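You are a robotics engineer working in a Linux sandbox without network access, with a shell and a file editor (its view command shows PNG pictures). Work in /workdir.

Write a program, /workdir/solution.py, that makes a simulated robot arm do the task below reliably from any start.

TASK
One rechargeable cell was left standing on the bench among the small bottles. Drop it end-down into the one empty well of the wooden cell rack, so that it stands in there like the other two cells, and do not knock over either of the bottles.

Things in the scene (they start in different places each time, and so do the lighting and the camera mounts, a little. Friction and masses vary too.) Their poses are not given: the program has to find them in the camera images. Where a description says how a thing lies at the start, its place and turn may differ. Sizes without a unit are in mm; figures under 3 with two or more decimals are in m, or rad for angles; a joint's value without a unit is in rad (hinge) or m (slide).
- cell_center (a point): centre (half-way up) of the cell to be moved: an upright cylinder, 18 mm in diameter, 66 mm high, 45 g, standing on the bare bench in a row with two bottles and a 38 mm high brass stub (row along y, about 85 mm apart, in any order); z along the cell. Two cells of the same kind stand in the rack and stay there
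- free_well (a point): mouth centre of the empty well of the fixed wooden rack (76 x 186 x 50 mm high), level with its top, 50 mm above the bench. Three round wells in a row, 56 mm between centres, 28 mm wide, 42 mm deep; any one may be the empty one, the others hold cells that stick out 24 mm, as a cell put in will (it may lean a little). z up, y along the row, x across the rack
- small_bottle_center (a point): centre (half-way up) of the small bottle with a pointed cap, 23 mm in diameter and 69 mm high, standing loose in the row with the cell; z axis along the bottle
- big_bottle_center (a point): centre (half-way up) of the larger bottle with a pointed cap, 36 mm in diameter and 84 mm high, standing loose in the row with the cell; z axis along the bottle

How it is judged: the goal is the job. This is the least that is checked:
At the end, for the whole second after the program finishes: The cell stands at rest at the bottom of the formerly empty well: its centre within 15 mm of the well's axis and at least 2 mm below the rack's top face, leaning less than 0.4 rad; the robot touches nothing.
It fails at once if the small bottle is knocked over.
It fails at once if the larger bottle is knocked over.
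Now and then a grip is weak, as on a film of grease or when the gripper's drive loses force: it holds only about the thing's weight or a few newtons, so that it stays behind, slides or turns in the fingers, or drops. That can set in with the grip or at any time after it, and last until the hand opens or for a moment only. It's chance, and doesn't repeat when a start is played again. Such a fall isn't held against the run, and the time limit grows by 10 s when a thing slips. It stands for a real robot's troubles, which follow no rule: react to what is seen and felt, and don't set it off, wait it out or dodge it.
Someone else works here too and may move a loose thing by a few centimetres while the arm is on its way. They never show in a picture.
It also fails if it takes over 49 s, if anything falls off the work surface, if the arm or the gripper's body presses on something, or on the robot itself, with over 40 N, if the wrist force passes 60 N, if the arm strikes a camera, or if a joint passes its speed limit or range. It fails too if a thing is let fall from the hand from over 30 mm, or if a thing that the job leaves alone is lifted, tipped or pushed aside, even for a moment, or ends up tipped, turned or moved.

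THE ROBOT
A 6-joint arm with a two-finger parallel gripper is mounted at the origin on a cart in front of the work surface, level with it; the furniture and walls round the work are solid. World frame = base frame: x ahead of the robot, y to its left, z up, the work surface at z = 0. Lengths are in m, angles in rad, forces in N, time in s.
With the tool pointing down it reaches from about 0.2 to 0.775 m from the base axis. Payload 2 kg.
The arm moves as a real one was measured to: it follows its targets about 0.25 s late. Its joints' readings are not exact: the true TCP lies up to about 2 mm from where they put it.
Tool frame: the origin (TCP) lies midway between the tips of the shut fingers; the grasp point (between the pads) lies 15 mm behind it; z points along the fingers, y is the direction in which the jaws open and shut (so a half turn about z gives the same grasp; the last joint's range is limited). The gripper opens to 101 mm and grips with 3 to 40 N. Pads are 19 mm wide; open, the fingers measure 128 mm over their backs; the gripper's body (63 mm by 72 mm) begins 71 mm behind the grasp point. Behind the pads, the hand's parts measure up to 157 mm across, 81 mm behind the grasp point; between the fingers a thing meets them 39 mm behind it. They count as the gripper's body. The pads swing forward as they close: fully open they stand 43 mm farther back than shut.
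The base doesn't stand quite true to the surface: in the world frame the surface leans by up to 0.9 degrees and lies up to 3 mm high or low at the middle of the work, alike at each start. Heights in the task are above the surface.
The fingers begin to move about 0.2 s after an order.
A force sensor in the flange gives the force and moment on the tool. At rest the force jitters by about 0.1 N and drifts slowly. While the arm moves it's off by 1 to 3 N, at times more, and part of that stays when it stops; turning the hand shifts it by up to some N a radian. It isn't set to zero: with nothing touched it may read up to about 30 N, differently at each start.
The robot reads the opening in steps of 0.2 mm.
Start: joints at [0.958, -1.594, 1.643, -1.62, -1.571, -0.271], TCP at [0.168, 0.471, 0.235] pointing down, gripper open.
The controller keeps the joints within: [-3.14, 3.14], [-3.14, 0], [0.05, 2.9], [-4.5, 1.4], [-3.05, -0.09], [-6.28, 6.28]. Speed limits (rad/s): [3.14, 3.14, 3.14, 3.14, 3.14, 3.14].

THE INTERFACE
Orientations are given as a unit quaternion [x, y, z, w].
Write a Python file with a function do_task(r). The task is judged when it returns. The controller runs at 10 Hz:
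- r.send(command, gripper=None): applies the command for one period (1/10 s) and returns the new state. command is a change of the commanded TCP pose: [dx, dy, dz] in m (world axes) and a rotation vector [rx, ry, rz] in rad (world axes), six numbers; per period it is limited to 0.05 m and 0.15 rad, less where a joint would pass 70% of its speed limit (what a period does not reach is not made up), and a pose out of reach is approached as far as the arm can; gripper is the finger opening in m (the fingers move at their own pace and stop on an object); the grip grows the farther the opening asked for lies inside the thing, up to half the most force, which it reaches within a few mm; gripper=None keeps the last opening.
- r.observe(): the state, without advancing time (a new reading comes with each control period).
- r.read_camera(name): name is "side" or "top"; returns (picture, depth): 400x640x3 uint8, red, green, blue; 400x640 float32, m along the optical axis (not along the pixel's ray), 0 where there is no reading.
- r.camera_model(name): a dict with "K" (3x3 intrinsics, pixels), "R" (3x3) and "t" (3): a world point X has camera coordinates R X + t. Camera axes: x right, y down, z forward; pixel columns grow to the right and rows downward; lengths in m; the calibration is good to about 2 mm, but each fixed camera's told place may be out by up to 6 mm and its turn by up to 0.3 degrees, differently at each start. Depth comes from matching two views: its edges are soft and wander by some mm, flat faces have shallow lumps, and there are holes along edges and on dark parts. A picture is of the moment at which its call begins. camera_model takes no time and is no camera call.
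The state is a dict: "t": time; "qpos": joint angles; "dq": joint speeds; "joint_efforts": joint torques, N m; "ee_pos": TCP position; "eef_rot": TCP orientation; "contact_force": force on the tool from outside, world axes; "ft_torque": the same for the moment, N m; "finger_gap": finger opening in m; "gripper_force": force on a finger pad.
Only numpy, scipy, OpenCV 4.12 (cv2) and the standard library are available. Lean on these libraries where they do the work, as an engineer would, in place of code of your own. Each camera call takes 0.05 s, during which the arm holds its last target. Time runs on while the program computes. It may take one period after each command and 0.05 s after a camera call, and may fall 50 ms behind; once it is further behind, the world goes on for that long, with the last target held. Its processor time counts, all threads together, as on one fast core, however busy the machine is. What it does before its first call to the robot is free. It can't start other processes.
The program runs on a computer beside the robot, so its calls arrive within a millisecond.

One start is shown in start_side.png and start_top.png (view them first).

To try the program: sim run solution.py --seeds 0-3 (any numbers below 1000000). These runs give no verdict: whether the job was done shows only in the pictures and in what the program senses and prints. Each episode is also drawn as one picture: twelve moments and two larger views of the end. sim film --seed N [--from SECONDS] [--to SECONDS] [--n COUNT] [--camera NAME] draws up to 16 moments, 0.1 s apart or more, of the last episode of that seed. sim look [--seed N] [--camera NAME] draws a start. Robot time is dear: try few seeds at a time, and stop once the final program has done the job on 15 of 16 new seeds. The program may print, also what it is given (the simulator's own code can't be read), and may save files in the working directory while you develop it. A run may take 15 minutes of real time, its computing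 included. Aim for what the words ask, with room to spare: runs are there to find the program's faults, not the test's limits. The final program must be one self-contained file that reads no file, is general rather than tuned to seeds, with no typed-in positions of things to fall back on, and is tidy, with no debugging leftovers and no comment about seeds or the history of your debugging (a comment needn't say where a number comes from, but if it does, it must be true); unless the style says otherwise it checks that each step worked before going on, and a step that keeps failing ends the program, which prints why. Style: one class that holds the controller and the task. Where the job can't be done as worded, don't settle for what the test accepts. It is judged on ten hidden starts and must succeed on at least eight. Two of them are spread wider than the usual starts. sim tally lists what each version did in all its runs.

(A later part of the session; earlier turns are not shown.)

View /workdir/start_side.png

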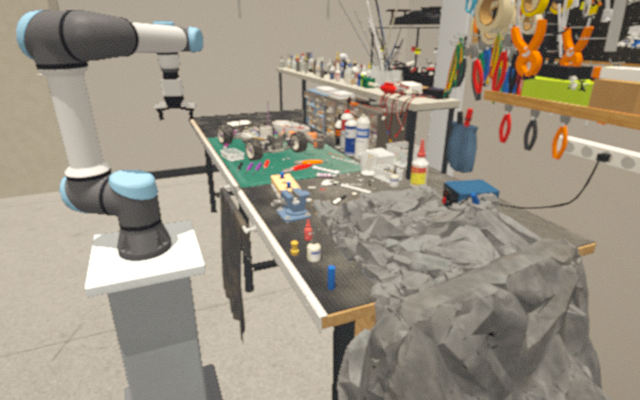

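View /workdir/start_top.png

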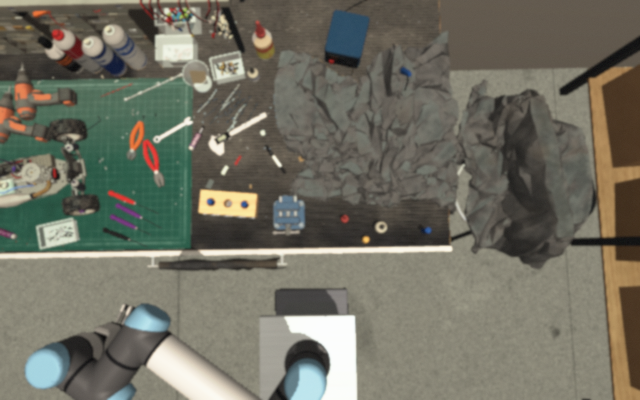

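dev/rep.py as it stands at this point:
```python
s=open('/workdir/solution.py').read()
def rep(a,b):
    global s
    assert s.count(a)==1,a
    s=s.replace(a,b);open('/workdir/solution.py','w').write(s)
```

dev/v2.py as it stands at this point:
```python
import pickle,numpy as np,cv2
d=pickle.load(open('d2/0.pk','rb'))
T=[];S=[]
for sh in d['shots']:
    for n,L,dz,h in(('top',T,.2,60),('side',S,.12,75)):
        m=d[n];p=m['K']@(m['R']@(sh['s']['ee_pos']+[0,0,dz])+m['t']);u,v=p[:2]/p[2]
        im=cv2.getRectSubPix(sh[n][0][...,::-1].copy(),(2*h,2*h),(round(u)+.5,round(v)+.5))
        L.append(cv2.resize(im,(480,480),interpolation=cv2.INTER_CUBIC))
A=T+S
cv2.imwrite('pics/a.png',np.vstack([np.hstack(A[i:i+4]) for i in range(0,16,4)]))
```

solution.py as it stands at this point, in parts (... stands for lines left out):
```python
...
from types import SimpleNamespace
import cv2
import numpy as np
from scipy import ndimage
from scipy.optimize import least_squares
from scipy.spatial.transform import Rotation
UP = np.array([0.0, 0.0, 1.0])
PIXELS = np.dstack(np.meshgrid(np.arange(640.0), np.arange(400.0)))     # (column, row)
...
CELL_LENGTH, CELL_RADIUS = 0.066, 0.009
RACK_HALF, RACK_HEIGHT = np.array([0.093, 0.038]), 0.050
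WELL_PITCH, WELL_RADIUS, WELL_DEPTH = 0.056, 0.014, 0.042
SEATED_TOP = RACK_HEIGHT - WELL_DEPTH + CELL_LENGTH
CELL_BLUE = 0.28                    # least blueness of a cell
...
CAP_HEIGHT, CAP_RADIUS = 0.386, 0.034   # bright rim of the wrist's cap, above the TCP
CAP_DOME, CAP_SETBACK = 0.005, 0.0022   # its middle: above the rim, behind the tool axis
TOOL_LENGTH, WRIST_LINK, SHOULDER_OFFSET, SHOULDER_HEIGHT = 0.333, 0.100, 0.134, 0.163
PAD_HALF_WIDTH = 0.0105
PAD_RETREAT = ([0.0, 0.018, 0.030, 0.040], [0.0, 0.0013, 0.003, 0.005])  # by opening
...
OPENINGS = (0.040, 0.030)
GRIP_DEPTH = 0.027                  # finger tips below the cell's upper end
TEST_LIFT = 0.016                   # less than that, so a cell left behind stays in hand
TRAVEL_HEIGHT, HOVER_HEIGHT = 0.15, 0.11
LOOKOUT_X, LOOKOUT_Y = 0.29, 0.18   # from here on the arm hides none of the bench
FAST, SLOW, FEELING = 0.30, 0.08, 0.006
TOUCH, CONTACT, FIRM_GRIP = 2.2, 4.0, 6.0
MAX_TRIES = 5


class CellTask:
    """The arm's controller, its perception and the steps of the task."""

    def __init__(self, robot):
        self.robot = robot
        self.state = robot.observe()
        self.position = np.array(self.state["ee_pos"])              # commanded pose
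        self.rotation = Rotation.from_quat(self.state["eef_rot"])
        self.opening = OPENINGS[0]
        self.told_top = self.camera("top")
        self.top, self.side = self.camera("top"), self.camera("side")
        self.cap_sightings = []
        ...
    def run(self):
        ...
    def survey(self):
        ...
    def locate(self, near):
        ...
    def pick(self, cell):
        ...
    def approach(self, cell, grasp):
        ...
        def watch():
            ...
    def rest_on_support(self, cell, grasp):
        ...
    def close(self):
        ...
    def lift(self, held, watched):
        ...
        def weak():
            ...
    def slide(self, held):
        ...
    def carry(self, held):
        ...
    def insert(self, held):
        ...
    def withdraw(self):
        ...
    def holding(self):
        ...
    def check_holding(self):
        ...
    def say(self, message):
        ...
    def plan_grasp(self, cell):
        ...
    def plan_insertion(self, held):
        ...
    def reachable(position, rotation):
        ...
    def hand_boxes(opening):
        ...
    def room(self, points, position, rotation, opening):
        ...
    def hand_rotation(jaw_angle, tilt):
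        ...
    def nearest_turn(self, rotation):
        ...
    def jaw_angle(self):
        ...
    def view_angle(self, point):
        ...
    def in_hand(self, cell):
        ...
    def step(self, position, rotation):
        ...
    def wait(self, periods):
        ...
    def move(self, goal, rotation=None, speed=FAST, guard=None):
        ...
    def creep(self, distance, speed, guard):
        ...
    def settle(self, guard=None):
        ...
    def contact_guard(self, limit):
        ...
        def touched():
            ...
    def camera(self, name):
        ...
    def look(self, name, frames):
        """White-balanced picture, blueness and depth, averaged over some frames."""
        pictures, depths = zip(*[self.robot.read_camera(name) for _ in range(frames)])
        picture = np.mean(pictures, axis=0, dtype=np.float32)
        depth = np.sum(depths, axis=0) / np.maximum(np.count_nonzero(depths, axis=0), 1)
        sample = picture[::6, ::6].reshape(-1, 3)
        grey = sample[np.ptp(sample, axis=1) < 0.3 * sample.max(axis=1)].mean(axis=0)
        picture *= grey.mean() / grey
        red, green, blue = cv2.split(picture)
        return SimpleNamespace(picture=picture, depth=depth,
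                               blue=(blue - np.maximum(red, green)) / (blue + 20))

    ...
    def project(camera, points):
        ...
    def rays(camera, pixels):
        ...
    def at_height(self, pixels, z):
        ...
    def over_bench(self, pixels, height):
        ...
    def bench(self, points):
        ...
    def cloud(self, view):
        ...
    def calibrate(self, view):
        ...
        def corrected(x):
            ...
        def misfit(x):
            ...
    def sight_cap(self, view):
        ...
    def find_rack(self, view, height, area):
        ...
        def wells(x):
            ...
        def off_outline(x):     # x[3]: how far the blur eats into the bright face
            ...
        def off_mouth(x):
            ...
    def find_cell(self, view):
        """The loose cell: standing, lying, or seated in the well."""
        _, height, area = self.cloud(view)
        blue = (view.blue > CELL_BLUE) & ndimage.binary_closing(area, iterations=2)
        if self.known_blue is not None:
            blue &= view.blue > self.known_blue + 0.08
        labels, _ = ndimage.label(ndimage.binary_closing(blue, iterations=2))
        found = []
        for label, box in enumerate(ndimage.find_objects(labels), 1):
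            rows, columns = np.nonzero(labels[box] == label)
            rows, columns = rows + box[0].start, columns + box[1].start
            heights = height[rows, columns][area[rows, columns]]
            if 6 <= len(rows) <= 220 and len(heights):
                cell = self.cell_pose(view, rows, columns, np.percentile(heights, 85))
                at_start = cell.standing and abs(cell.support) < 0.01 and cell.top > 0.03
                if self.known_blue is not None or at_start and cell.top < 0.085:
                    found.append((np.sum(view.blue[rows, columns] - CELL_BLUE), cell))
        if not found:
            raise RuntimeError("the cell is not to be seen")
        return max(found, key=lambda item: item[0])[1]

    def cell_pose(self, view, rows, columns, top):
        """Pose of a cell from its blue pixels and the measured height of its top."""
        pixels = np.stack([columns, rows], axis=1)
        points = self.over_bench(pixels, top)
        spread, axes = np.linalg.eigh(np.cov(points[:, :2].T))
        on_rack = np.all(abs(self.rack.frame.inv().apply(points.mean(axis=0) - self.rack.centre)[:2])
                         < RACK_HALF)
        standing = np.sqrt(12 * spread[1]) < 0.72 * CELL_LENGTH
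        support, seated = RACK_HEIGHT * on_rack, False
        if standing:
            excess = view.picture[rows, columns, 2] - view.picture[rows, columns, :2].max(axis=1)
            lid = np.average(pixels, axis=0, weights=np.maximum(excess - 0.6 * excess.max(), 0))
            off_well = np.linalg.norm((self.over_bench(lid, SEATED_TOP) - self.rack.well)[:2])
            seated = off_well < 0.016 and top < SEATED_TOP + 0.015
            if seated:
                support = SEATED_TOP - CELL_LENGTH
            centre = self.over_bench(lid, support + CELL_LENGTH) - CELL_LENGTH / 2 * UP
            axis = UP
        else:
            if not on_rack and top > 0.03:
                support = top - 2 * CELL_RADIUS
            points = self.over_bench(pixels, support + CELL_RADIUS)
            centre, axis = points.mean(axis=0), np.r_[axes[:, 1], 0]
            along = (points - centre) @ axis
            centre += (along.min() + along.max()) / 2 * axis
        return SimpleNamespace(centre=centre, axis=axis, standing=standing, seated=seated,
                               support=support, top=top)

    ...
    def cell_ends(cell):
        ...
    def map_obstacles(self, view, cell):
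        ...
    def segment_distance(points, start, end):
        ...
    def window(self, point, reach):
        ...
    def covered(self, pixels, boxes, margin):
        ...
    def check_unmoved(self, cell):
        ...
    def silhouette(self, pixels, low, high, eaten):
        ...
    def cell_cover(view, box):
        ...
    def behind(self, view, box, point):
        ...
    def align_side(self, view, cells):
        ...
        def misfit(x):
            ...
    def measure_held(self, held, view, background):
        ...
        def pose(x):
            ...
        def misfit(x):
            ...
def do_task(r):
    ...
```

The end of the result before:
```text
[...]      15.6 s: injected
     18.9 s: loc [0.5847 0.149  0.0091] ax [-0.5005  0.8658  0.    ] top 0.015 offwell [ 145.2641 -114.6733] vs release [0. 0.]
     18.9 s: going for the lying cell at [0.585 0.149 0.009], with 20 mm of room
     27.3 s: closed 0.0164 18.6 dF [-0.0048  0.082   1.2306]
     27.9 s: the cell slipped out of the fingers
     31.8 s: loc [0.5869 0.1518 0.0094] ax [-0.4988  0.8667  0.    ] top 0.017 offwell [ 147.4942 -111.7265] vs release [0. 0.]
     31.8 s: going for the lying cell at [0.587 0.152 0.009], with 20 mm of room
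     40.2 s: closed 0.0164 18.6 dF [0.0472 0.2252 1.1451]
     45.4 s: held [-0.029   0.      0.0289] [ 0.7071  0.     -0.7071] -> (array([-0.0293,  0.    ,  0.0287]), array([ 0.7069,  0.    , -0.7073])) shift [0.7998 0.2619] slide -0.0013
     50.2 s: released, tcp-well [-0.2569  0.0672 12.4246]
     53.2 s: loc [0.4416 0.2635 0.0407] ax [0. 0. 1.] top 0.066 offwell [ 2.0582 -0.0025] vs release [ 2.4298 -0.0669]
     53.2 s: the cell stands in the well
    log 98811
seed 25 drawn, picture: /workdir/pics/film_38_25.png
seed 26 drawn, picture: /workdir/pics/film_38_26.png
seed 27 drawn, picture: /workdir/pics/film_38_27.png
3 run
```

```bash
cd /workdir; python3 - <<'E'
import sys;sys.path.insert(0,'dev')
from rep import rep
rep("found.append((np.sum(view.blue[rows, columns] - CELL_BLUE), cell))","found.append((view.blue[rows, columns].max(), cell))")
rep("off_well < 0.016 and top < SEATED_TOP + 0.015","off_well < WELL_RADIUS + CELL_RADIUS and top < SEATED_TOP + 0.01")
rep('''                at_start = cell.standing and abs(cell.support) < 0.01 and cell.top > 0.03
                if self.known_blue is not None or at_start and cell.top < 0.085:
''','''                on_bench = cell.standing and cell.support == 0 and 0.03 < cell.top < 0.085
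                if on_bench or self.known_blue is not None:
''')
rep('''    """The arm's controller, its perception and the steps of the task."""
''','''    """The arm's controller, its perception and the steps of the task.

    A step raises InterruptedError if another try may help, RuntimeError if not.
    """
''')
E
cat solution.py; awk 'length>100' solution.py; python3 -m pyflakes solution.py
```

```text
"""Put the loose cell into the empty well of the rack.

The top camera finds the cell and the well; its pose is corrected on the way by
sighting the round cap on the robot's wrist.  The side camera watches the grasp
and measures how the cell sits in the fingers.  A cell that slips is looked for
again and picked up as it is found, standing or lying.
"""
from types import SimpleNamespace

import cv2
import numpy as np
from scipy import ndimage
from scipy.optimize import least_squares
from scipy.spatial.transform import Rotation

UP = np.array([0.0, 0.0, 1.0])
PIXELS = np.dstack(np.meshgrid(np.arange(640.0), np.arange(400.0)))     # (column, row)

# The things (m).
CELL_LENGTH, CELL_RADIUS = 0.066, 0.009
RACK_HALF, RACK_HEIGHT = np.array([0.093, 0.038]), 0.050
WELL_PITCH, WELL_RADIUS, WELL_DEPTH = 0.056, 0.014, 0.042
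SEATED_TOP = RACK_HEIGHT - WELL_DEPTH + CELL_LENGTH
CELL_BLUE = 0.28                    # least blueness of a cell

# The robot (m).
CAP_HEIGHT, CAP_RADIUS = 0.386, 0.034   # bright rim of the wrist's cap, above the TCP
CAP_DOME, CAP_SETBACK = 0.005, 0.0022   # its middle: above the rim, behind the tool axis
TOOL_LENGTH, WRIST_LINK, SHOULDER_OFFSET, SHOULDER_HEIGHT = 0.333, 0.100, 0.134, 0.163
PAD_HALF_WIDTH = 0.0105
PAD_RETREAT = ([0.0, 0.018, 0.030, 0.040], [0.0, 0.0013, 0.003, 0.005])  # by opening

# The motions (m, m/s, N).
OPENINGS = (0.040, 0.030)
GRIP_DEPTH = 0.027                  # finger tips below the cell's upper end
TEST_LIFT = 0.016                   # less than that, so a cell left behind stays in hand
TRAVEL_HEIGHT, HOVER_HEIGHT = 0.15, 0.11
LOOKOUT_X, LOOKOUT_Y = 0.29, 0.18   # from here on the arm hides none of the bench
FAST, SLOW, FEELING = 0.30, 0.08, 0.006
TOUCH, CONTACT, FIRM_GRIP = 2.2, 4.0, 6.0
MAX_TRIES = 5


class CellTask:
    """The arm's controller, its perception and the steps of the task.

    A step raises InterruptedError if another try may help, RuntimeError if not.
    """

    def __init__(self, robot):
        self.robot = robot
        self.state = robot.observe()
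        self.position = np.array(self.state["ee_pos"])              # commanded pose
        self.rotation = Rotation.from_quat(self.state["eef_rot"])
        self.opening = OPENINGS[0]
        self.told_top = self.camera("top")
        self.top, self.side = self.camera("top"), self.camera("side")
        self.cap_sightings = []
        self.plane = np.zeros(3)        # bench height: at the origin, slope in x and y
        self.shift = np.zeros(2)        # the side camera's error, in pixels
        self.first_view = None          # top view at the start
        self.backdrop = None            # side view at the start
        self.before = None              # side view from when the cell was last located
        self.rack = self.known_blue = None
        self.obstacles = np.zeros((0, 3))

    # ------------------------------------------------------------------ task

    def run(self):
        self.survey()
        where = self.find_cell(self.first_view).centre
        failures = []
        while True:
            cell = self.locate(where)
            if cell.seated:
                self.say("the cell stands in the well")
                return
            if len(failures) >= MAX_TRIES:
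                raise RuntimeError("no try worked: " + "; ".join(failures))
            try:
                held = self.pick(cell)
                self.carry(held)
                self.insert(held)
                failures.append("the cell was not in the well after letting go")
            except InterruptedError as trouble:
                self.say(trouble)
                failures.append(str(trouble))
            where = self.position
            self.withdraw()

    def survey(self):
        """First look: the bench, the rack and the blue things that are not the cell."""
        self.first_view = self.look("top", 3)
        self.backdrop = self.look("side", 2)
        self.calibrate(self.first_view)
        cell = self.find_cell(self.first_view)
        apart = np.linalg.norm(PIXELS - self.project(self.top, cell.centre), axis=-1) > 12
        self.known_blue = ndimage.maximum_filter(self.first_view.blue * apart, 3)

    def locate(self, near):
        """Stand clear of the bench and find the cell once it is at rest."""
        y = np.copysign(np.clip(abs(near[1]), LOOKOUT_Y, 0.35), near[1])
        self.move([LOOKOUT_X, y, TRAVEL_HEIGHT],
                  self.nearest_turn(self.hand_rotation(self.jaw_angle(), 0.0)))
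        self.settle()
        view = self.look("top", 2)
        self.calibrate(view)
        cell = self.find_cell(view)
        for _ in range(20):
            self.before = self.look("side", 2)
            self.wait(2)
            view = self.look("top", 2)
            last, cell = cell, self.find_cell(view)
            if np.linalg.norm((cell.centre - last.centre)[:2]) < 0.0015:
                self.map_obstacles(view, cell)
                return cell
        raise RuntimeError("the cell does not come to rest")

    def pick(self, cell):
        """Grip the cell and lift it; returns its pose in the hand."""
        self.align_side(self.before, [self.cell_ends(cell)])
        self.approach(cell, self.plan_grasp(cell))
        grip = self.position
        for attempt in range(3):
            self.close()
            held = self.in_hand(cell)
            # A slide that only the camera reports is acted on once: it may be a hidden end.
            if self.lift(held, watched=cell.standing and attempt == 0):
                return held
            self.say("the grip is weak: setting the cell down to grip it afresh")
            self.settle(self.check_holding)
            slide = max(self.slide(held), 0.0) if cell.standing else 0.0
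            self.move([*grip[:2], min(self.position[2], grip[2] + slide + 0.002)],
                      speed=0.1, guard=self.check_holding)
            self.settle(self.check_holding)
            self.opening = OPENINGS[1]
            self.wait(5)
            if not cell.standing:
                break
            self.check_unmoved(cell)
            self.move(grip, speed=SLOW)
            self.settle()
        raise InterruptedError("the grip did not hold")

    def approach(self, cell, grasp):
        """Bring the open fingers round the cell, watching that nothing is moved meanwhile."""
        self.say(f"going for the {'standing' if cell.standing else 'lying'} cell at "
                 f"{np.round(cell.centre, 3)}, with {grasp.room * 1000:.0f} mm of room")
        self.opening = grasp.opening
        self.move([*grasp.position[:2], self.position[2]], grasp.rotation)
        self.move([*grasp.position[:2], max(HOVER_HEIGHT, grasp.position[2] + 0.06)], speed=0.15)
        self.settle()
        self.check_unmoved(cell)
        touched = self.contact_guard(CONTACT)

        def watch():
            self.check_unmoved(cell)
            return touched()

        stop_short = 0.0 if cell.standing else 0.003 if cell.support == 0 else 0.010
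        if self.move(grasp.position + stop_short * UP, speed=SLOW, guard=watch) \
                or self.settle(watch):
            raise InterruptedError("the fingers met something on the way down")
        if not cell.standing:
            self.rest_on_support(cell, grasp)

    def rest_on_support(self, cell, grasp):
        """Feel for what the cell lies on, and back off by the swing of the closing pads."""
        if not self.creep(0.022, FEELING, self.contact_guard(TOUCH)):
            raise InterruptedError("felt nothing under the lying cell")
        swing = np.interp(self.opening, *PAD_RETREAT) * -grasp.rotation.apply(UP)[2]
        self.move(self.position + (swing + 0.0015) * UP, speed=SLOW)
        self.settle()
        cell.centre[2] += self.position[2] - grasp.position[2]

    def close(self):
        self.opening = 0.0
        for _ in range(15):
            gap = self.state["finger_gap"]
            self.wait(1)
            if gap < 0.024 and abs(self.state["finger_gap"] - gap) < 0.0005:
                break
        if not self.holding():
            raise InterruptedError("the fingers did not close on the cell")

    def lift(self, held, watched):
        """Raise the cell clear of all on the way to the well; False if the grip proves weak."""
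        def weak():
            self.check_holding()
            return self.state["gripper_force"] < FIRM_GRIP

        at_first = self.slide(held) if watched else 0.0
        if self.move(self.position + TEST_LIFT * UP, speed=SLOW, guard=weak) or self.settle(weak):
            return False
        if watched and self.slide(held) - at_first > 0.55 * TEST_LIFT:
            return False
        way = self.segment_distance(self.obstacles[:, :2], self.position[:2], self.rack.well[:2])
        floor = max(HOVER_HEIGHT, self.obstacles[way < 0.06, 2].max(initial=0.0) + 0.02)
        return not self.move([*self.position[:2], floor + np.linalg.norm(held.bottom)],
                             speed=0.15, guard=weak)

    def slide(self, held):
        """How far the cell has slid down in the fingers since it was gripped."""
        seen = self.measure_held(held, self.look("side", 1), self.before)
        return 0.0 if seen is None else seen.slide

    def carry(self, held):
        """Bring the cell upright over the well, and measure how it sits in the fingers."""
        height = self.position[2]
        if abs(held.axis[2]) < 0.9:     # a tilted hand swings through the vertical
            upright = self.nearest_turn(self.hand_rotation(self.jaw_angle(), 0.0))
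            self.move(self.position, upright, guard=self.check_holding)
        for _ in range(3):
            rotation = self.plan_insertion(held)
            goal = self.rack.well - rotation.apply(held.bottom)
            self.move([*goal[:2], height], rotation, guard=self.check_holding)
            self.settle(self.check_holding)
            self.calibrate(self.look("top", 1))
            self.align_side(self.backdrop, self.rack.cells)
            seen = self.measure_held(held, self.look("side", 2), self.backdrop)
            if seen is None:
                self.say("the held cell cannot be made out; going by the grasp")
                return
            # A difference of a few mm is as likely the picture's error as the grasp's.
            change = seen.bottom - held.bottom
            trust = np.clip(np.linalg.norm(change) / 0.010, 0.5, 1.0)
            held.bottom, held.axis = held.bottom + trust * change, seen.axis
            if self.rotation.apply(held.axis)[2] > np.cos(0.15):
                return
            self.say("the cell has turned in the fingers")

    def insert(self, held):
        """Lower the cell into the well, trying round it if it meets the rim, and let go."""
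        mouth = self.rack.well - self.rotation.apply(held.bottom)
        pad_corner = PAD_HALF_WIDTH * abs(self.rotation.apply([1, 0, 0])[2])
        lowest = max(self.rack.well[2] + pad_corner + 0.005, mouth[2] - WELL_DEPTH + 0.004)
        along = self.rotation.apply([0, 1, 0])
        across = np.cross(along, UP)
        for a, b in [(0, 0), (1, 0), (-1, 0), (0, 1), (0, -1), (1, 1), (-1, -1), (1, -1), (-1, 1)]:
            entry = mouth + 0.0055 * (a * along + b * across)
            self.move(entry + 0.010 * UP, speed=0.1, guard=self.check_holding)
            self.settle(self.check_holding)
            touched = self.contact_guard(CONTACT)
            if not (self.creep(0.020, 0.015, touched)
                    or self.creep(self.position[2] - lowest, 0.022, touched)):
                self.settle(touched)
            self.check_holding()
            if mouth[2] - self.position[2] > 0.014:
                self.opening = OPENINGS[0]
                self.wait(7)
                return
            self.say("the cell met the rim")
            self.move([*self.position[:2], mouth[2] + 0.010], speed=SLOW)
        raise RuntimeError("the cell will not go into the well")

    def withdraw(self):
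        """Open the hand and raise it straight up."""
        if self.opening == 0.0:
            self.opening = OPENINGS[1]
            self.wait(5)
        self.move([*self.position[:2], max(TRAVEL_HEIGHT, self.position[2])], speed=0.15)

    def holding(self):
        return 0.012 < self.state["finger_gap"] < 0.024

    def check_holding(self):
        if self.state["finger_gap"] < 0.012:
            raise InterruptedError("the cell slipped out of the fingers")

    def say(self, message):
        print(f"{self.state['t']:5.1f} s: {message}")

    # -------------------------------------------------------------- planning

    def plan_grasp(self, cell):
        """The hand pose and opening that leave the most room round the fingers."""
        tip = cell.centre + (CELL_LENGTH / 2 - GRIP_DEPTH) * UP
        options = []
        if cell.standing:
            square_on = self.view_angle(tip) + np.pi / 2    # the side camera sees between the jaws
            for turn in np.linspace(-np.pi / 2, np.pi / 2, 12, endpoint=False):
                options.append((tip, self.hand_rotation(square_on + turn, 0.0), 0.003 * abs(turn)))
        else:
            # Tilted by about half a right angle here, and by the rest over the well.
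            for down in (cell.axis, -cell.axis):
                for tilt in np.radians([45, 35, 55, 25]):
                    tip = cell.centre - (CELL_LENGTH / 2 - GRIP_DEPTH + 0.002) * down
                    tip[2] += PAD_HALF_WIDTH * np.sin(tilt) + 0.0015 - CELL_RADIUS
                    jaw = np.arctan2(down[1], down[0]) - np.pi / 2
                    options.append((tip, self.hand_rotation(jaw, tilt),
                                    0.015 * abs(tilt - np.pi / 4)))
        near = self.obstacles[np.linalg.norm(self.obstacles[:, :2] - tip[:2], axis=1) < 0.25]
        grasps = []
        for position, rotation, cost in options:
            if self.reachable(position, rotation):
                for opening in OPENINGS:
                    room = self.room(near, position, rotation, opening)
                    score = min(room, 0.02) - cost - 0.6 * (OPENINGS[0] - opening)
                    grasps.append(SimpleNamespace(position=position, opening=opening, room=room,
                                                  rotation=self.nearest_turn(rotation),
                                                  score=score))
        if not grasps:
            raise RuntimeError("the cell is out of reach")
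        best = max(grasps, key=lambda grasp: grasp.score)
        if best.room < -0.004:
            raise RuntimeError("there is no room for the fingers beside the cell")
        return best

    def plan_insertion(self, held):
        """A hand rotation with the cell upright and the jaws about in the side camera's line.

        All the ways in which the cell can slide or turn then show in the picture.
        """
        upright = Rotation.align_vectors(UP, self.rotation.apply(held.axis))[0] * self.rotation
        square = self.view_angle(self.rack.well) - self.jaw_angle()
< truncated lines 316-547 >
...inspace(0, 1.7 * CAP_RADIUS, 200)
        pixels = self.project(self.top, point + spokes[:, None] * radii[:, None])
        where = [pixels[..., 1], pixels[..., 0]]
        light = ndimage.map_coordinates(view.picture[..., 2], where, order=1, cval=np.nan)
        edge = np.argmax(light < 0.8 * np.median(light[:, :40]), axis=1)
        rim = (spokes * radii[edge, None])[edge > 0]
        depths = ndimage.map_coordinates(view.depth, where, order=0)[:, :60]
        if len(rim) < 30 or not depths.any():
            return None
        fit = least_squares(lambda x: np.linalg.norm(rim[:, :2] - x[:2], axis=1) - x[2],
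                            [0, 0, CAP_RADIUS], loss="soft_l1", f_scale=0.0004)
        if abs(fit.x[2] - CAP_RADIUS) > 0.003 or np.median(abs(fit.fun)) > 0.0008:
            return None
        return point, self.project(self.top, point + [*fit.x[:2], 0]), np.median(depths[depths > 0])

    def find_rack(self, view, height, area):
        """Fit the outline of the rack's top and the empty well's mouth."""
        red, green, blue = cv2.split(view.picture)
        wood = (red > 1.12 * blue) & (green > 1.05 * blue) & (green > 0.7 * red) & (red > 110)
        raised = area & (abs(height - RACK_HEIGHT) < 0.025)
        labels, _ = ndimage.label(ndimage.binary_opening(wood & raised, np.ones((2, 2))))
        sizes = np.bincount(labels.ravel(), minlength=2)[1:]
        if sizes.max() < 400:
            raise RuntimeError("the rack is not to be seen")
        face = labels == sizes.argmax() + 1
        rows, columns = ndimage.find_objects(face.astype(np.uint8))[0]
        corner = np.maximum([columns.start - 8, rows.start - 8], 0)
        patch = green[corner[1]:rows.stop + 8, corner[0]:columns.stop + 8]
        zoom = 4
        patch = cv2.resize(patch, None, fx=zoom, fy=zoom, interpolation=cv2.INTER_CUBIC)
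        bright = (patch > 0.85 * np.median(green[face])).astype(np.uint8)
        contours, _ = cv2.findContours(bright, cv2.RETR_LIST, cv2.CHAIN_APPROX_NONE)
        edges = (np.concatenate(contours)[:, 0] + 0.5) / zoom - 0.5 + corner
        edges = self.over_bench(edges, RACK_HEIGHT)
        middle, sides, degrees = cv2.minAreaRect(
            self.over_bench(PIXELS[face], RACK_HEIGHT)[:, :2].astype(np.float32))
        guess = np.r_[middle, np.radians(degrees + 90 * (sides[0] < sides[1])), 0.001]

        def wells(x):
            return np.r_[x[:2], edges[0, 2]] \
                + np.outer([-1, 0, 1], [np.cos(x[2]), np.sin(x[2]), 0]) * WELL_PITCH

        peak = ndimage.maximum_filter(view.blue, 5)
        spots = self.project(self.top, wells(guess) + 0.015 * UP).round().astype(int)
        filled = peak[spots[:, 1], spots[:, 0]] > 0.6 * CELL_BLUE
        if filled.sum() != 2:
            raise RuntimeError("the rack does not show exactly one empty well")
        empty = filled.argmin()

        def off_outline(x):     # x[3]: how far the blur eats into the bright face
            local = Rotation.from_rotvec(-x[2] * UP).apply(edges - wells(x)[1])[:, :2]
            return (abs(local) - RACK_HALF).max(axis=1) + x[3]

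        def off_mouth(x):
            return np.linalg.norm(edges - wells(x)[empty], axis=1) - WELL_RADIUS - x[3]

        outline, mouth = abs(off_outline(guess)) < 0.009, off_mouth(guess) < 0.009
        pose = least_squares(lambda x: np.r_[off_outline(x)[outline], off_mouth(x)[mouth]],
                             guess, loss="soft_l1", f_scale=0.0005).x
        return SimpleNamespace(
            well=wells(pose)[empty], centre=wells(pose)[1], frame=Rotation.from_rotvec(pose[2] * UP),
            cells=[(well, well + (SEATED_TOP - RACK_HEIGHT) * UP) for well in wells(pose)[filled]])

    def find_cell(self, view):
        """The loose cell: standing, lying, or seated in the well."""
        _, height, area = self.cloud(view)
        blue = (view.blue > CELL_BLUE) & ndimage.binary_closing(area, iterations=2)
        if self.known_blue is not None:
            blue &= view.blue > self.known_blue + 0.08
        labels, _ = ndimage.label(ndimage.binary_closing(blue, iterations=2))
        found = []
        for label, box in enumerate(ndimage.find_objects(labels), 1):
            rows, columns = np.nonzero(labels[box] == label)
            rows, columns = rows + box[0].start, columns + box[1].start
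            heights = height[rows, columns][area[rows, columns]]
            if 6 <= len(rows) <= 220 and len(heights):
                cell = self.cell_pose(view, rows, columns, np.percentile(heights, 85))
                on_bench = cell.standing and cell.support == 0 and 0.03 < cell.top < 0.085
                if on_bench or self.known_blue is not None:
                    found.append((view.blue[rows, columns].max(), cell))
        if not found:
            raise RuntimeError("the cell is not to be seen")
        return max(found, key=lambda item: item[0])[1]

    def cell_pose(self, view, rows, columns, top):
        """Pose of a cell from its blue pixels and the measured height of its top."""
        pixels = np.stack([columns, rows], axis=1)
        points = self.over_bench(pixels, top)
        spread, axes = np.linalg.eigh(np.cov(points[:, :2].T))
        on_rack = np.all(abs(self.rack.frame.inv().apply(points.mean(axis=0) - self.rack.centre)[:2])
                         < RACK_HALF)
        standing = np.sqrt(12 * spread[1]) < 0.72 * CELL_LENGTH
        support, seated = RACK_HEIGHT * on_rack, False
        if standing:
            excess = view.picture[rows, columns, 2] - view.picture[rows, columns, :2].max(axis=1)
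            lid = np.average(pixels, axis=0, weights=np.maximum(excess - 0.6 * excess.max(), 0))
            off_well = np.linalg.norm((self.over_bench(lid, SEATED_TOP) - self.rack.well)[:2])
            seated = off_well < WELL_RADIUS + CELL_RADIUS and top < SEATED_TOP + 0.01
            if seated:
                support = SEATED_TOP - CELL_LENGTH
            centre = self.over_bench(lid, support + CELL_LENGTH) - CELL_LENGTH / 2 * UP
            axis = UP
        else:
            if not on_rack and top > 0.03:
                support = top - 2 * CELL_RADIUS
            points = self.over_bench(pixels, support + CELL_RADIUS)
            centre, axis = points.mean(axis=0), np.r_[axes[:, 1], 0]
            along = (points - centre) @ axis
            centre += (along.min() + along.max()) / 2 * axis
        return SimpleNamespace(centre=centre, axis=axis, standing=standing, seated=seated,
                               support=support, top=top)

    @staticmethod
    def cell_ends(cell):
        return cell.centre - CELL_LENGTH / 2 * cell.axis, cell.centre + CELL_LENGTH / 2 * cell.axis

    def map_obstacles(self, view, cell):
        """Points of all that stands higher than the cell's support, except the cell."""
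        points, height, area = self.cloud(view)
        raised = ndimage.binary_opening(area & (height > cell.support + 0.014), np.ones((2, 2)))
        ends = self.project(self.top, np.array(self.cell_ends(cell)))
        points = points[raised][self.segment_distance(PIXELS[raised], *ends) > 6.5]
        # Depth rounds off slender tips, so all is taken as a little higher than seen.
        points[:, 2] += 0.01
        self.obstacles = np.concatenate([points, points * [1, 1, 0.5]])

    @staticmethod
    def segment_distance(points, start, end):
        line = end - start
        share = np.clip((points - start) @ line / max(line @ line, 1e-12), 0, 1)
        return np.linalg.norm(points - start - share[..., None] * line, axis=-1)

    # ----------------------------------------------------------- side camera

    def window(self, point, reach):
        """Slices and pixel coordinates of the side picture within reach of a point."""
        half = reach * self.side.K[0, 0] / np.linalg.norm(point - self.side.centre)
        middle = self.project(self.side, point)
        low = np.clip(middle - half, 0, [638, 398]).astype(int)
        high = np.clip(middle + half, low + 2, [640, 400]).astype(int)
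        box = np.s_[low[1]:high[1], low[0]:high[0]]
        return box, PIXELS[box]

    def covered(self, pixels, boxes, margin):
        """Which of a window's pixels the given boxes of the hand cover."""
        mask = np.zeros(pixels.shape[:2], np.uint8)
        rotation = Rotation.from_quat(self.state["eef_rot"])
        for low, high in boxes:
            corners = np.stack(np.meshgrid(*zip(low - margin, high + margin)), axis=-1).reshape(-1, 3)
            spots = self.project(self.side, self.state["ee_pos"] + rotation.apply(corners))
            spots = (spots + self.shift - pixels[0, 0]).round().astype(np.int32)
            cv2.fillConvexPoly(mask, cv2.convexHull(spots), 1)
        return mask > 0

    def check_unmoved(self, cell):
        """Make sure that neither the cell nor a neighbour has been moved meanwhile."""
        before, view = self.before, self.look("side", 1)
        box, pixels = self.window(cell.centre, 0.09)
        free = ~self.covered(pixels, self.hand_boxes(self.opening), 0.014)
        was, now = self.cell_cover(before, box), self.cell_cover(view, box)
        came = (now > 0.85) & (ndimage.maximum_filter(was, 3) < 0.35)
        went = (was > 0.85) & (ndimage.maximum_filter(now, 3) < 0.25)
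        # A neighbour in a new place is both brighter and nearer; a passing shadow is not.
        brighter = view.picture[box] - ndimage.maximum_filter(before.picture[box], (3, 3, 1))
        nearest = ndimage.minimum_filter(np.where(before.depth[box] > 0, before.depth[box], 9), 3)
        arrived = (brighter.max(axis=2) > 50) & (view.depth[box] > 0) \
            & (view.depth[box] < nearest - 0.02)
        clear = ~self.covered(pixels, self.hand_boxes(self.opening), 0.004)
        if (came | clear & went).sum() >= 4 or (free & arrived).sum() >= 8:
            raise InterruptedError("something near the cell has been moved")

    def silhouette(self, pixels, low, high, eaten):
        """Soft outline of a cell with the given ends, less the pixels eaten by the blur."""
        start, end = self.project(self.side, np.array([low, high]))
        sight = low - self.side.centre
        radius = CELL_RADIUS * self.side.K[0, 0] / (sight @ self.side.R[2])
        roundness = abs(sight @ (high - low)) / np.linalg.norm(sight) / np.linalg.norm(high - low)
        length = np.linalg.norm(end - start)
        unit = (end - start) / length
        offset = pixels - (start + end) / 2
        beside = abs(offset @ [-unit[1], unit[0]]) - radius
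        beyond = abs(offset @ unit) - length / 2 - 0.8 * roundness * radius
        return 0.25 * (1 - np.tanh(beside + eaten)) * (1 - np.tanh(beyond + eaten))

    @staticmethod
    def cell_cover(view, box):
        """How much of each pixel in the box is cell, from 0 to 1."""
        blue = view.blue[box]
        full = max(CELL_BLUE + 0.03, np.sort(blue, axis=None)[-4:].min())
        return np.clip((blue / full - 0.35) / 0.4, 0, 1)

    def behind(self, view, box, point):
        """How far each pixel in the box lies beyond the point, along the side camera's axis."""
        depth = view.depth[box]
        return np.where(depth > 0, depth - (point - self.side.centre) @ self.side.R[2], 0.0)

    def align_side(self, view, cells):
        """Find the side camera's error, in pixels, near cells that the top camera has placed."""
        middle = np.mean(cells, axis=(0, 1))
        box, pixels = self.window(middle, 0.06)
        cover = self.cell_cover(view, box)
        hidden = np.all([self.behind(view, box, top) < -0.03 for _, top in cells], axis=0)
        usable = ~ndimage.binary_dilation(hidden) | (cover > 0.8)

        def misfit(x):
            model = np.max([self.silhouette(pixels - x[:2], *ends, x[2]) for ends in cells], axis=0)
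            return np.r_[(model - cover)[usable], 0.2 * (x[:2] - self.shift), x[2]]

        guesses = [np.array([u, v, 0.3]) for u in range(-6, 7, 2) for v in range(-6, 7, 3)]
        self.shift = least_squares(misfit, min(guesses, key=lambda g: np.sum(misfit(g) ** 2))).x[:2]

    def measure_held(self, held, view, background):
        """How the cell has slid and turned between the pads; None if too little of it shows."""
        def pose(x):
            turn = Rotation.from_rotvec([0, x[2], 0])
            bottom = turn.apply(held.bottom - x[1] * held.axis + x[0] * np.cross([0, 1, 0], held.axis))
            return bottom, turn.apply(held.axis)

        position, rotation = self.state["ee_pos"], Rotation.from_quat(self.state["eef_rot"])
        box, pixels = self.window(position + rotation.apply(held.bottom) / 2, 0.065)
        near = np.sign(rotation.apply([0, 1, 0]) @ (self.side.centre - position))
        finger = np.array([[[-0.010, min(near * 0.009, near * 0.022), -0.09],
                            [0.010, max(near * 0.009, near * 0.022), 0.0]]])
        usable = ~self.covered(pixels, finger, 0.002)
        # Leave out what stands in front, and blue things behind, except the cell itself.
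        behind = self.behind(background, box, position)
        usable &= ~ndimage.binary_dilation(behind < -0.03)
        usable &= ~((background.blue[box] > 0.14) & (behind > 0.04))
        surely = usable & (view.blue[box] > 0.8 * CELL_BLUE) & (view.picture[box][..., 2] > 60)
        if surely.sum() < 8:
            return None
        # A linear colour measure, zero on grey and green, keeps the outline true on any ground.
        tint, ground = (image.picture[box] @ [-0.25, -0.75, 1.0] for image in (view, background))
        ground = np.minimum(ground, 0)
        share = (tint - ground) / (np.percentile(tint[surely], 80) - ground)
        cover = np.clip((share - 0.15) / 0.55, 0, 1)

        def misfit(x):
            bottom, axis = pose(x)
            low = position + rotation.apply(bottom)
            high = low + CELL_LENGTH * rotation.apply(axis)
            model = self.silhouette(pixels - self.shift, low, high, x[3])
            return np.r_[(model - cover)[usable], x / [0.005, 0.03, 0.4, 1.0]]

        guesses = [np.array([0.0, slide, turn, 0.3]) for slide in (0.0, 0.015)
                   for turn in np.linspace(-1.6, 1.6, 11)]
        x = least_squares(misfit, min(guesses, key=lambda g: np.sum(misfit(g) ** 2)),
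                          x_scale=[0.003, 0.003, 0.1, 1.0]).x
        bottom, axis = pose([x[0], max(x[1], 0.0), x[2]])       # it can only slide down
        return SimpleNamespace(bottom=bottom, axis=axis, slide=x[1])


def do_task(r):
    task = CellTask(r)
    try:
        task.run()
    except RuntimeError as reason:
        task.say(f"giving up: {reason}")
            well=wells(pose)[empty], centre=wells(pose)[1], frame=Rotation.from_rotvec(pose[2] * UP),
        on_rack = np.all(abs(self.rack.frame.inv().apply(points.mean(axis=0) - self.rack.centre)[:2])
            corners = np.stack(np.meshgrid(*zip(low - margin, high + margin)), axis=-1).reshape(-1, 3)
            bottom = turn.apply(held.bottom - x[1] * held.axis + x[0] * np.cross([0, 1, 0], held.axis))
```

```bash
cd /workdir; python3 - <<'E'
import sys;sys.path.insert(0,'dev')
from rep import rep
rep("# from here on the arm hides none of the bench","# parked here, the arm leaves the bench in view")
rep('''        return SimpleNamespace(
            well=wells(pose)[empty], centre=wells(pose)[1], frame=Rotation.from_rotvec(pose[2] * UP),
            cells=[(well, well + (SEATED_TOP - RACK_HEIGHT) * UP) for well in wells(pose)[filled]])
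''','''        mouths = wells(pose)
        return SimpleNamespace(
            well=mouths[empty], centre=mouths[1], frame=Rotation.from_rotvec(pose[2] * UP),
            cells=[(well, well + (SEATED_TOP - RACK_HEIGHT) * UP) for well in mouths[filled]])
''')
rep('''        on_rack = np.all(abs(self.rack.frame.inv().apply(points.mean(axis=0) - self.rack.centre)[:2])
                         < RACK_HALF)
''','''        from_rack = self.rack.frame.inv().apply(points.mean(axis=0) - self.rack.centre)
        on_rack = np.all(abs(from_rack[:2]) < RACK_HALF)
''')
rep("np.stack(np.meshgrid(*zip(low - margin, high + margin)), axis=-1).reshape(-1, 3)","np.array(list(product(*zip(low - margin, high + margin))))")
rep("from types import","from itertools import product\nfrom types import")
rep('''            bottom = turn.apply(held.bottom - x[1] * held.axis + x[0] * np.cross([0, 1, 0], held.axis))
            return bottom, turn.apply(held.axis)
''','''            bottom = held.bottom + x[0] * np.cross([0, 1, 0], held.axis) - x[1] * held.axis
            return turn.apply(bottom), turn.apply(held.axis)
''')
rep('''        came = (now > 0.85) & (ndimage.maximum_filter(was, 3) < 0.35)
        went = (was > 0.85) & (ndimage.maximum_filter(now, 3) < 0.25)
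''','''        came = (now > 0.85) & view.lit[box] & (ndimage.maximum_filter(was, 3) < 0.35)
        went = (was > 0.85) & before.lit[box] & (ndimage.maximum_filter(now, 3) < 0.25)
''')
rep("& (view.picture[box][..., 2] > 60)","& view.lit[box]")
rep("SimpleNamespace(picture=picture, depth=depth,\n","SimpleNamespace(picture=picture, depth=depth, lit=blue > 60,\n")
rep('''"""White-balanced picture, blueness and depth, averaged over some frames."""''','''"""White-balanced picture and depth over some frames; blueness, trustworthy where lit."""''')
E
awk 'length>100' solution.py; sim run solution.py --seeds 100-107
```

```text
seed 100: ran (23.74 s, 0.69 s of it while the program computed)
  peaks (forces smoothed over 0.04 s; joint_speed as a share of its limit): {'wrist_N': 2.25, 'joint_speed': 0.56}
  printed:
      4.4 s: going for the standing cell at [ 0.46  -0.31   0.035], with 20 mm of room
     22.3 s: the cell stands in the well
seed 101: ran (23.33 s, 0.78 s of it while the program computed)
  peaks (forces smoothed over 0.04 s; joint_speed as a share of its limit): {'wrist_N': 1.92, 'joint_speed': 0.58}
  printed:
      4.3 s: going for the standing cell at [ 0.426 -0.272  0.035], with 22 mm of room
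     21.9 s: the cell stands in the well
seed 102: ran (24.9 s, 0.7 s of it while the program computed)
  peaks (forces smoothed over 0.04 s; joint_speed as a share of its limit): {'wrist_N': 3.04, 'joint_speed': 0.53}; upsets: ['cell was moved 26 mm at 2.7 s']
  printed:
      4.0 s: going for the standing cell at [ 0.425 -0.205  0.034], with 15 mm of room
      9.1 s: the grip is weak: setting the cell down to grip it afresh
     23.5 s: the cell stands in the well
seed 103: ran (23.32 s, 0.87 s of it while the program computed)
  peaks (forces smoothed over 0.04 s; joint_speed as a share of its limit): {'wrist_N': 2.35, 'joint_speed': 0.51}; upsets: ['cell was moved 18 mm at 2.4 s']
  printed:
      4.0 s: going for the standing cell at [ 0.429 -0.16   0.033], with 33 mm of room
     21.9 s: the cell stands in the well
seed 104: ran (22.82 s, 0.77 s of it while the program computed)
  peaks (forces smoothed over 0.04 s; joint_speed as a share of its limit): {'wrist_N': 2.64, 'joint_speed': 0.58}
  printed:
      3.9 s: going for the standing cell at [ 0.404 -0.208  0.035], with 46 mm of room
     21.4 s: the cell stands in the well
seed 105: ran (23.5 s, 0.75 s of it while the program computed)
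  peaks (forces smoothed over 0.04 s; joint_speed as a share of its limit): {'wrist_N': 2.63, 'joint_speed': 0.51}; upsets: ['cell was moved 29 mm at 3.3 s']
  printed:
      3.8 s: going for the standing cell at [ 0.461 -0.152  0.034], with 20 mm of room
     22.1 s: the cell stands in the well
seed 106: ran (23.03 s, 0.68 s of it while the program computed)
  peaks (forces smoothed over 0.04 s; joint_speed as a share of its limit): {'wrist_N': 2.24, 'joint_speed': 0.51}
  printed:
      4.1 s: going for the standing cell at [ 0.43  -0.042  0.034], with 37 mm of room
     21.6 s: the cell stands in the well
seed 107: ran (23.31 s, 1.06 s of it while the program computed)
  peaks (forces smoothed over 0.04 s; joint_speed as a share of its limit): {'wrist_N': 3.02, 'joint_speed': 0.55}
  printed:
      4.2 s: going for the standing cell at [ 0.417 -0.127  0.034], with 29 mm of room
     21.9 s: the cell stands in the well
seed 100 drawn, picture: /workdir/pics/film_46_100.png
seed 101 drawn, picture: /workdir/pics/film_46_101.png
seed 102 drawn, picture: /workdir/pics/film_46_102.png
seed 103 drawn, picture: /workdir/pics/film_46_103.png
seed 104 drawn, picture: /workdir/pics/film_46_104.png
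seed 105 drawn, picture: /workdir/pics/film_46_105.png
seed 106 drawn, picture: /workdir/pics/film_46_106.png
seed 107 drawn, picture: /workdir/pics/film_46_107.png
8 run
```

```bash
cd /workdir; sim run solution.py --seeds 108-115; python3 - <<'E'
import cv2,glob,numpy as np
T=[]
for k in range(100,116):
    im=cv2.imread(sorted(glob.glob(f'pics/film_*_{k}.png'))[-1]);a=im[820:960,100:460];b=im[830:1030,820:990]
    t=np.hstack([cv2.resize(a,(617,240)),cv2.resize(b,(204,240))]);cv2.putText(t,str(k),(5,20),0,.7,(0,255,255),2);T.append(cv2.convertScaleAbs(t,alpha=1.4))
cv2.imwrite('pics/a.png',np.vstack([np.hstack(T[i:i+2]) for i in range(0,16,2)]))
E
```

View /workdir/pics/a.png

```text
seed 108: ran (23.29 s, 0.64 s of it while the program computed)
  peaks (forces smoothed over 0.04 s; joint_speed as a share of its limit): {'wrist_N': 2.47, 'joint_speed': 0.54}; upsets: ['cell was moved 27 mm at 2.8 s']
  printed:
      4.2 s: going for the standing cell at [ 0.429 -0.267  0.036], with 20 mm of room
     21.9 s: the cell stands in the well
seed 109: ran (23.94 s, 0.49 s of it while the program computed)
  peaks (forces smoothed over 0.04 s; joint_speed as a share of its limit): {'wrist_N': 2.15, 'joint_speed': 0.57}
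  printed:
      4.4 s: going for the standing cell at [ 0.403 -0.453  0.039], with 50 mm of room
     22.5 s: the cell stands in the well
seed 110: ran (23.02 s, 0.77 s of it while the program computed)
  peaks (forces smoothed over 0.04 s; joint_speed as a share of its limit): {'wrist_N': 2.84, 'joint_speed': 0.51}
  printed:
      4.1 s: going for the standing cell at [ 0.435 -0.076  0.035], with 35 mm of room
     21.6 s: the cell stands in the well
seed 111: ran (23.08 s, 1.03 s of it while the program computed)
  peaks (forces smoothed over 0.04 s; joint_speed as a share of its limit): {'wrist_N': 1.97, 'joint_speed': 0.6}
  printed:
      4.0 s: going for the standing cell at [ 0.427 -0.173  0.034], with 32 mm of room
     21.7 s: the cell stands in the well
seed 112: ran (23.41 s, 0.86 s of it while the program computed)
  peaks (forces smoothed over 0.04 s; joint_speed as a share of its limit): {'wrist_N': 2.09, 'joint_speed': 0.55}
  printed:
      4.1 s: going for the standing cell at [ 0.391 -0.281  0.034], with 27 mm of room
     22.0 s: the cell stands in the well
seed 113: ran (22.67 s, 0.72 s of it while the program computed)
  peaks (forces smoothed over 0.04 s; joint_speed as a share of its limit): {'wrist_N': 3.07, 'joint_speed': 0.51}
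  printed:
      4.0 s: going for the standing cell at [ 0.44  -0.132  0.035], with 23 mm of room
     21.3 s: the cell stands in the well
seed 114: ran (22.65 s, 0.6 s of it while the program computed)
  peaks (forces smoothed over 0.04 s; joint_speed as a share of its limit): {'wrist_N': 2.11, 'joint_speed': 0.59}
  printed:
      4.1 s: going for the standing cell at [ 0.431 -0.293  0.036], with 19 mm of room
     21.2 s: the cell stands in the well
seed 115: ran (24.13 s, 1.28 s of it while the program computed)
  peaks (forces smoothed over 0.04 s; joint_speed as a share of its limit): {'wrist_N': 2.21, 'joint_speed': 0.51}
  printed:
      4.0 s: going for the standing cell at [ 0.466 -0.162  0.036], with 13 mm of room
     22.7 s: the cell stands in the well
seed 108 drawn, picture: /workdir/pics/film_54_108.png
seed 109 drawn, picture: /workdir/pics/film_54_109.png
seed 110 drawn, picture: /workdir/pics/film_54_110.png
seed 111 drawn, picture: /workdir/pics/film_54_111.png
seed 112 drawn, picture: /workdir/pics/film_54_112.png
seed 113 drawn, picture: /workdir/pics/film_54_113.png
seed 114 drawn, picture: /workdir/pics/film_54_114.png
seed 115 drawn, picture: /workdir/pics/film_54_115.png
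8 run
```

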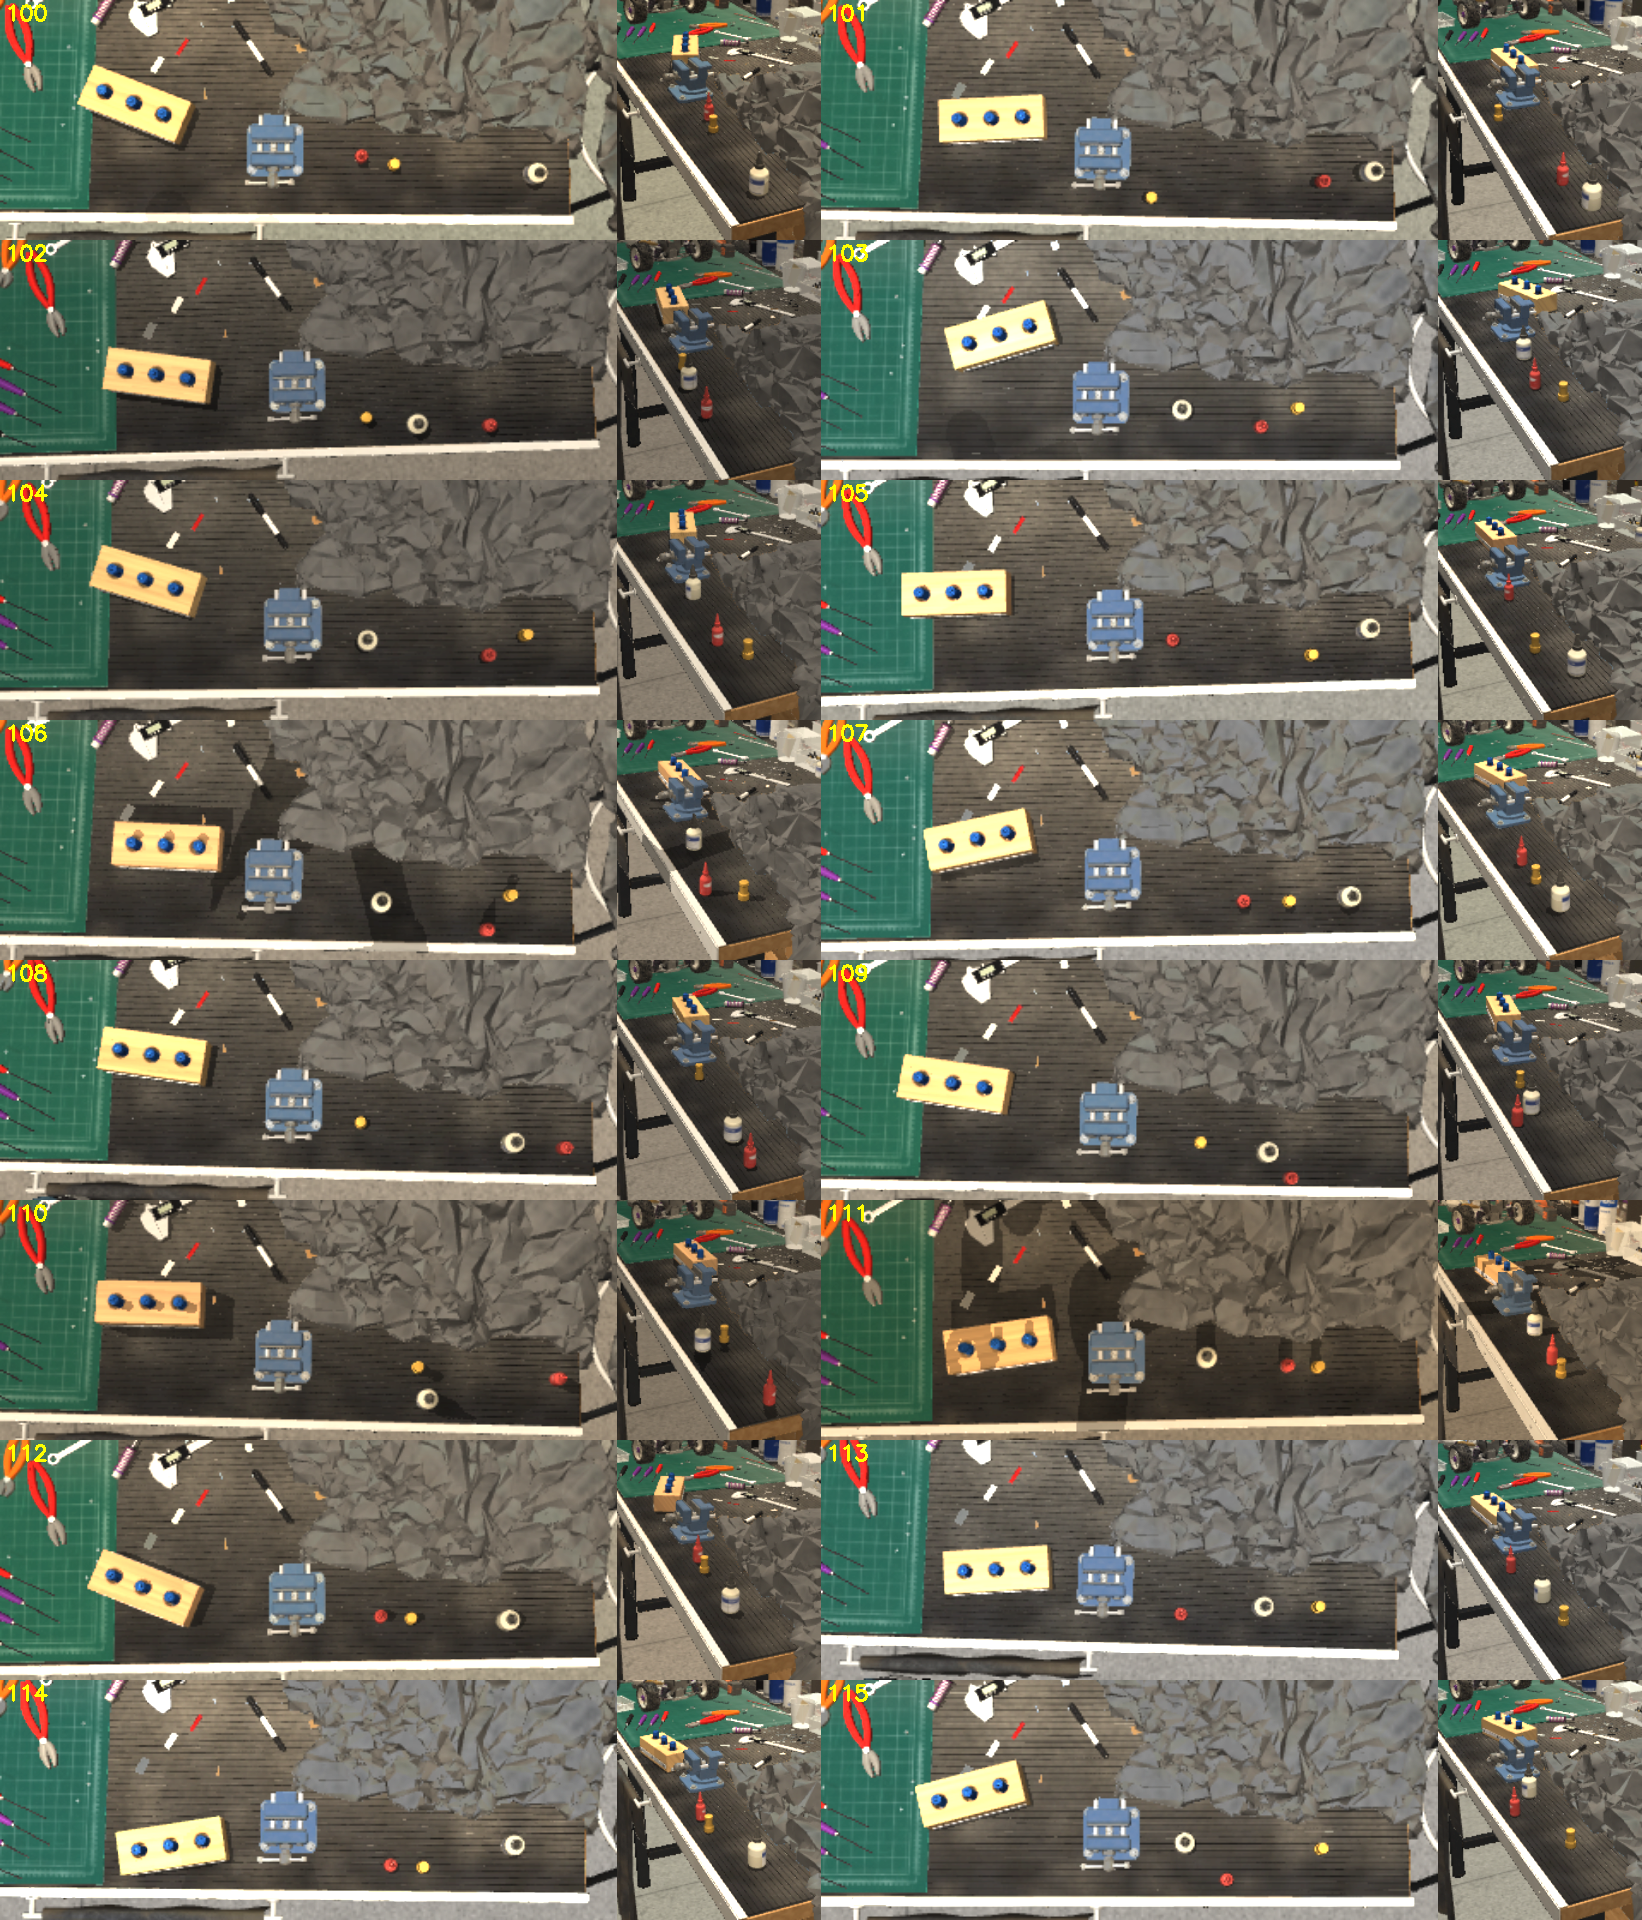

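```bash
cd /workdir; sim tally; rm -rf data d2 logs dev __pycache__; ls
```

```text
version 1, dev/grab.py: 6 runs, on seeds 0-5; peak wrist force 0 N, highest fall 0 mm, largest shift of a thing to be left alone 0 mm
version 2, dev/ex.py: 1 runs, on seeds 6; peak wrist force 1 N, highest fall 0 mm, largest shift of a thing to be left alone 0 mm
version 3, dev/touch.py: 1 runs, on seeds 3; peak wrist force 84 N, highest fall 0 mm, largest shift of a thing to be left alone 0 mm
version 4, dev/touch.py: 1 runs, on seeds 3; peak wrist force 24 N, highest fall 0 mm, largest shift of a thing to be left alone 0 mm
version 5, dev/w.py: 3 runs, on seeds 0-2; peak wrist force 3 N, highest fall 3 mm, largest shift of a thing to be left alone 0 mm
version 6, dev/w.py: 18 runs, on seeds 3-20; peak wrist force 3 N, highest fall 5 mm, largest shift of a thing to be left alone 0 mm
version 7, dev/top.py: 7 runs, on seeds 21-27; peak wrist force 38 N, highest fall 9 mm, largest shift of a thing to be left alone 0 mm
version 8, dev/rim.py: 1 runs, on seeds 21; peak wrist force 19 N, highest fall 3 mm, largest shift of a thing to be left alone 0 mm
version 9, solution.py as it stands: 16 runs, on seeds 100-115; peak wrist force 3 N, highest fall 5 mm, largest shift of a thing to be left alone 0 mm
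pics
solution.py
start_side.png
start_top.png
```

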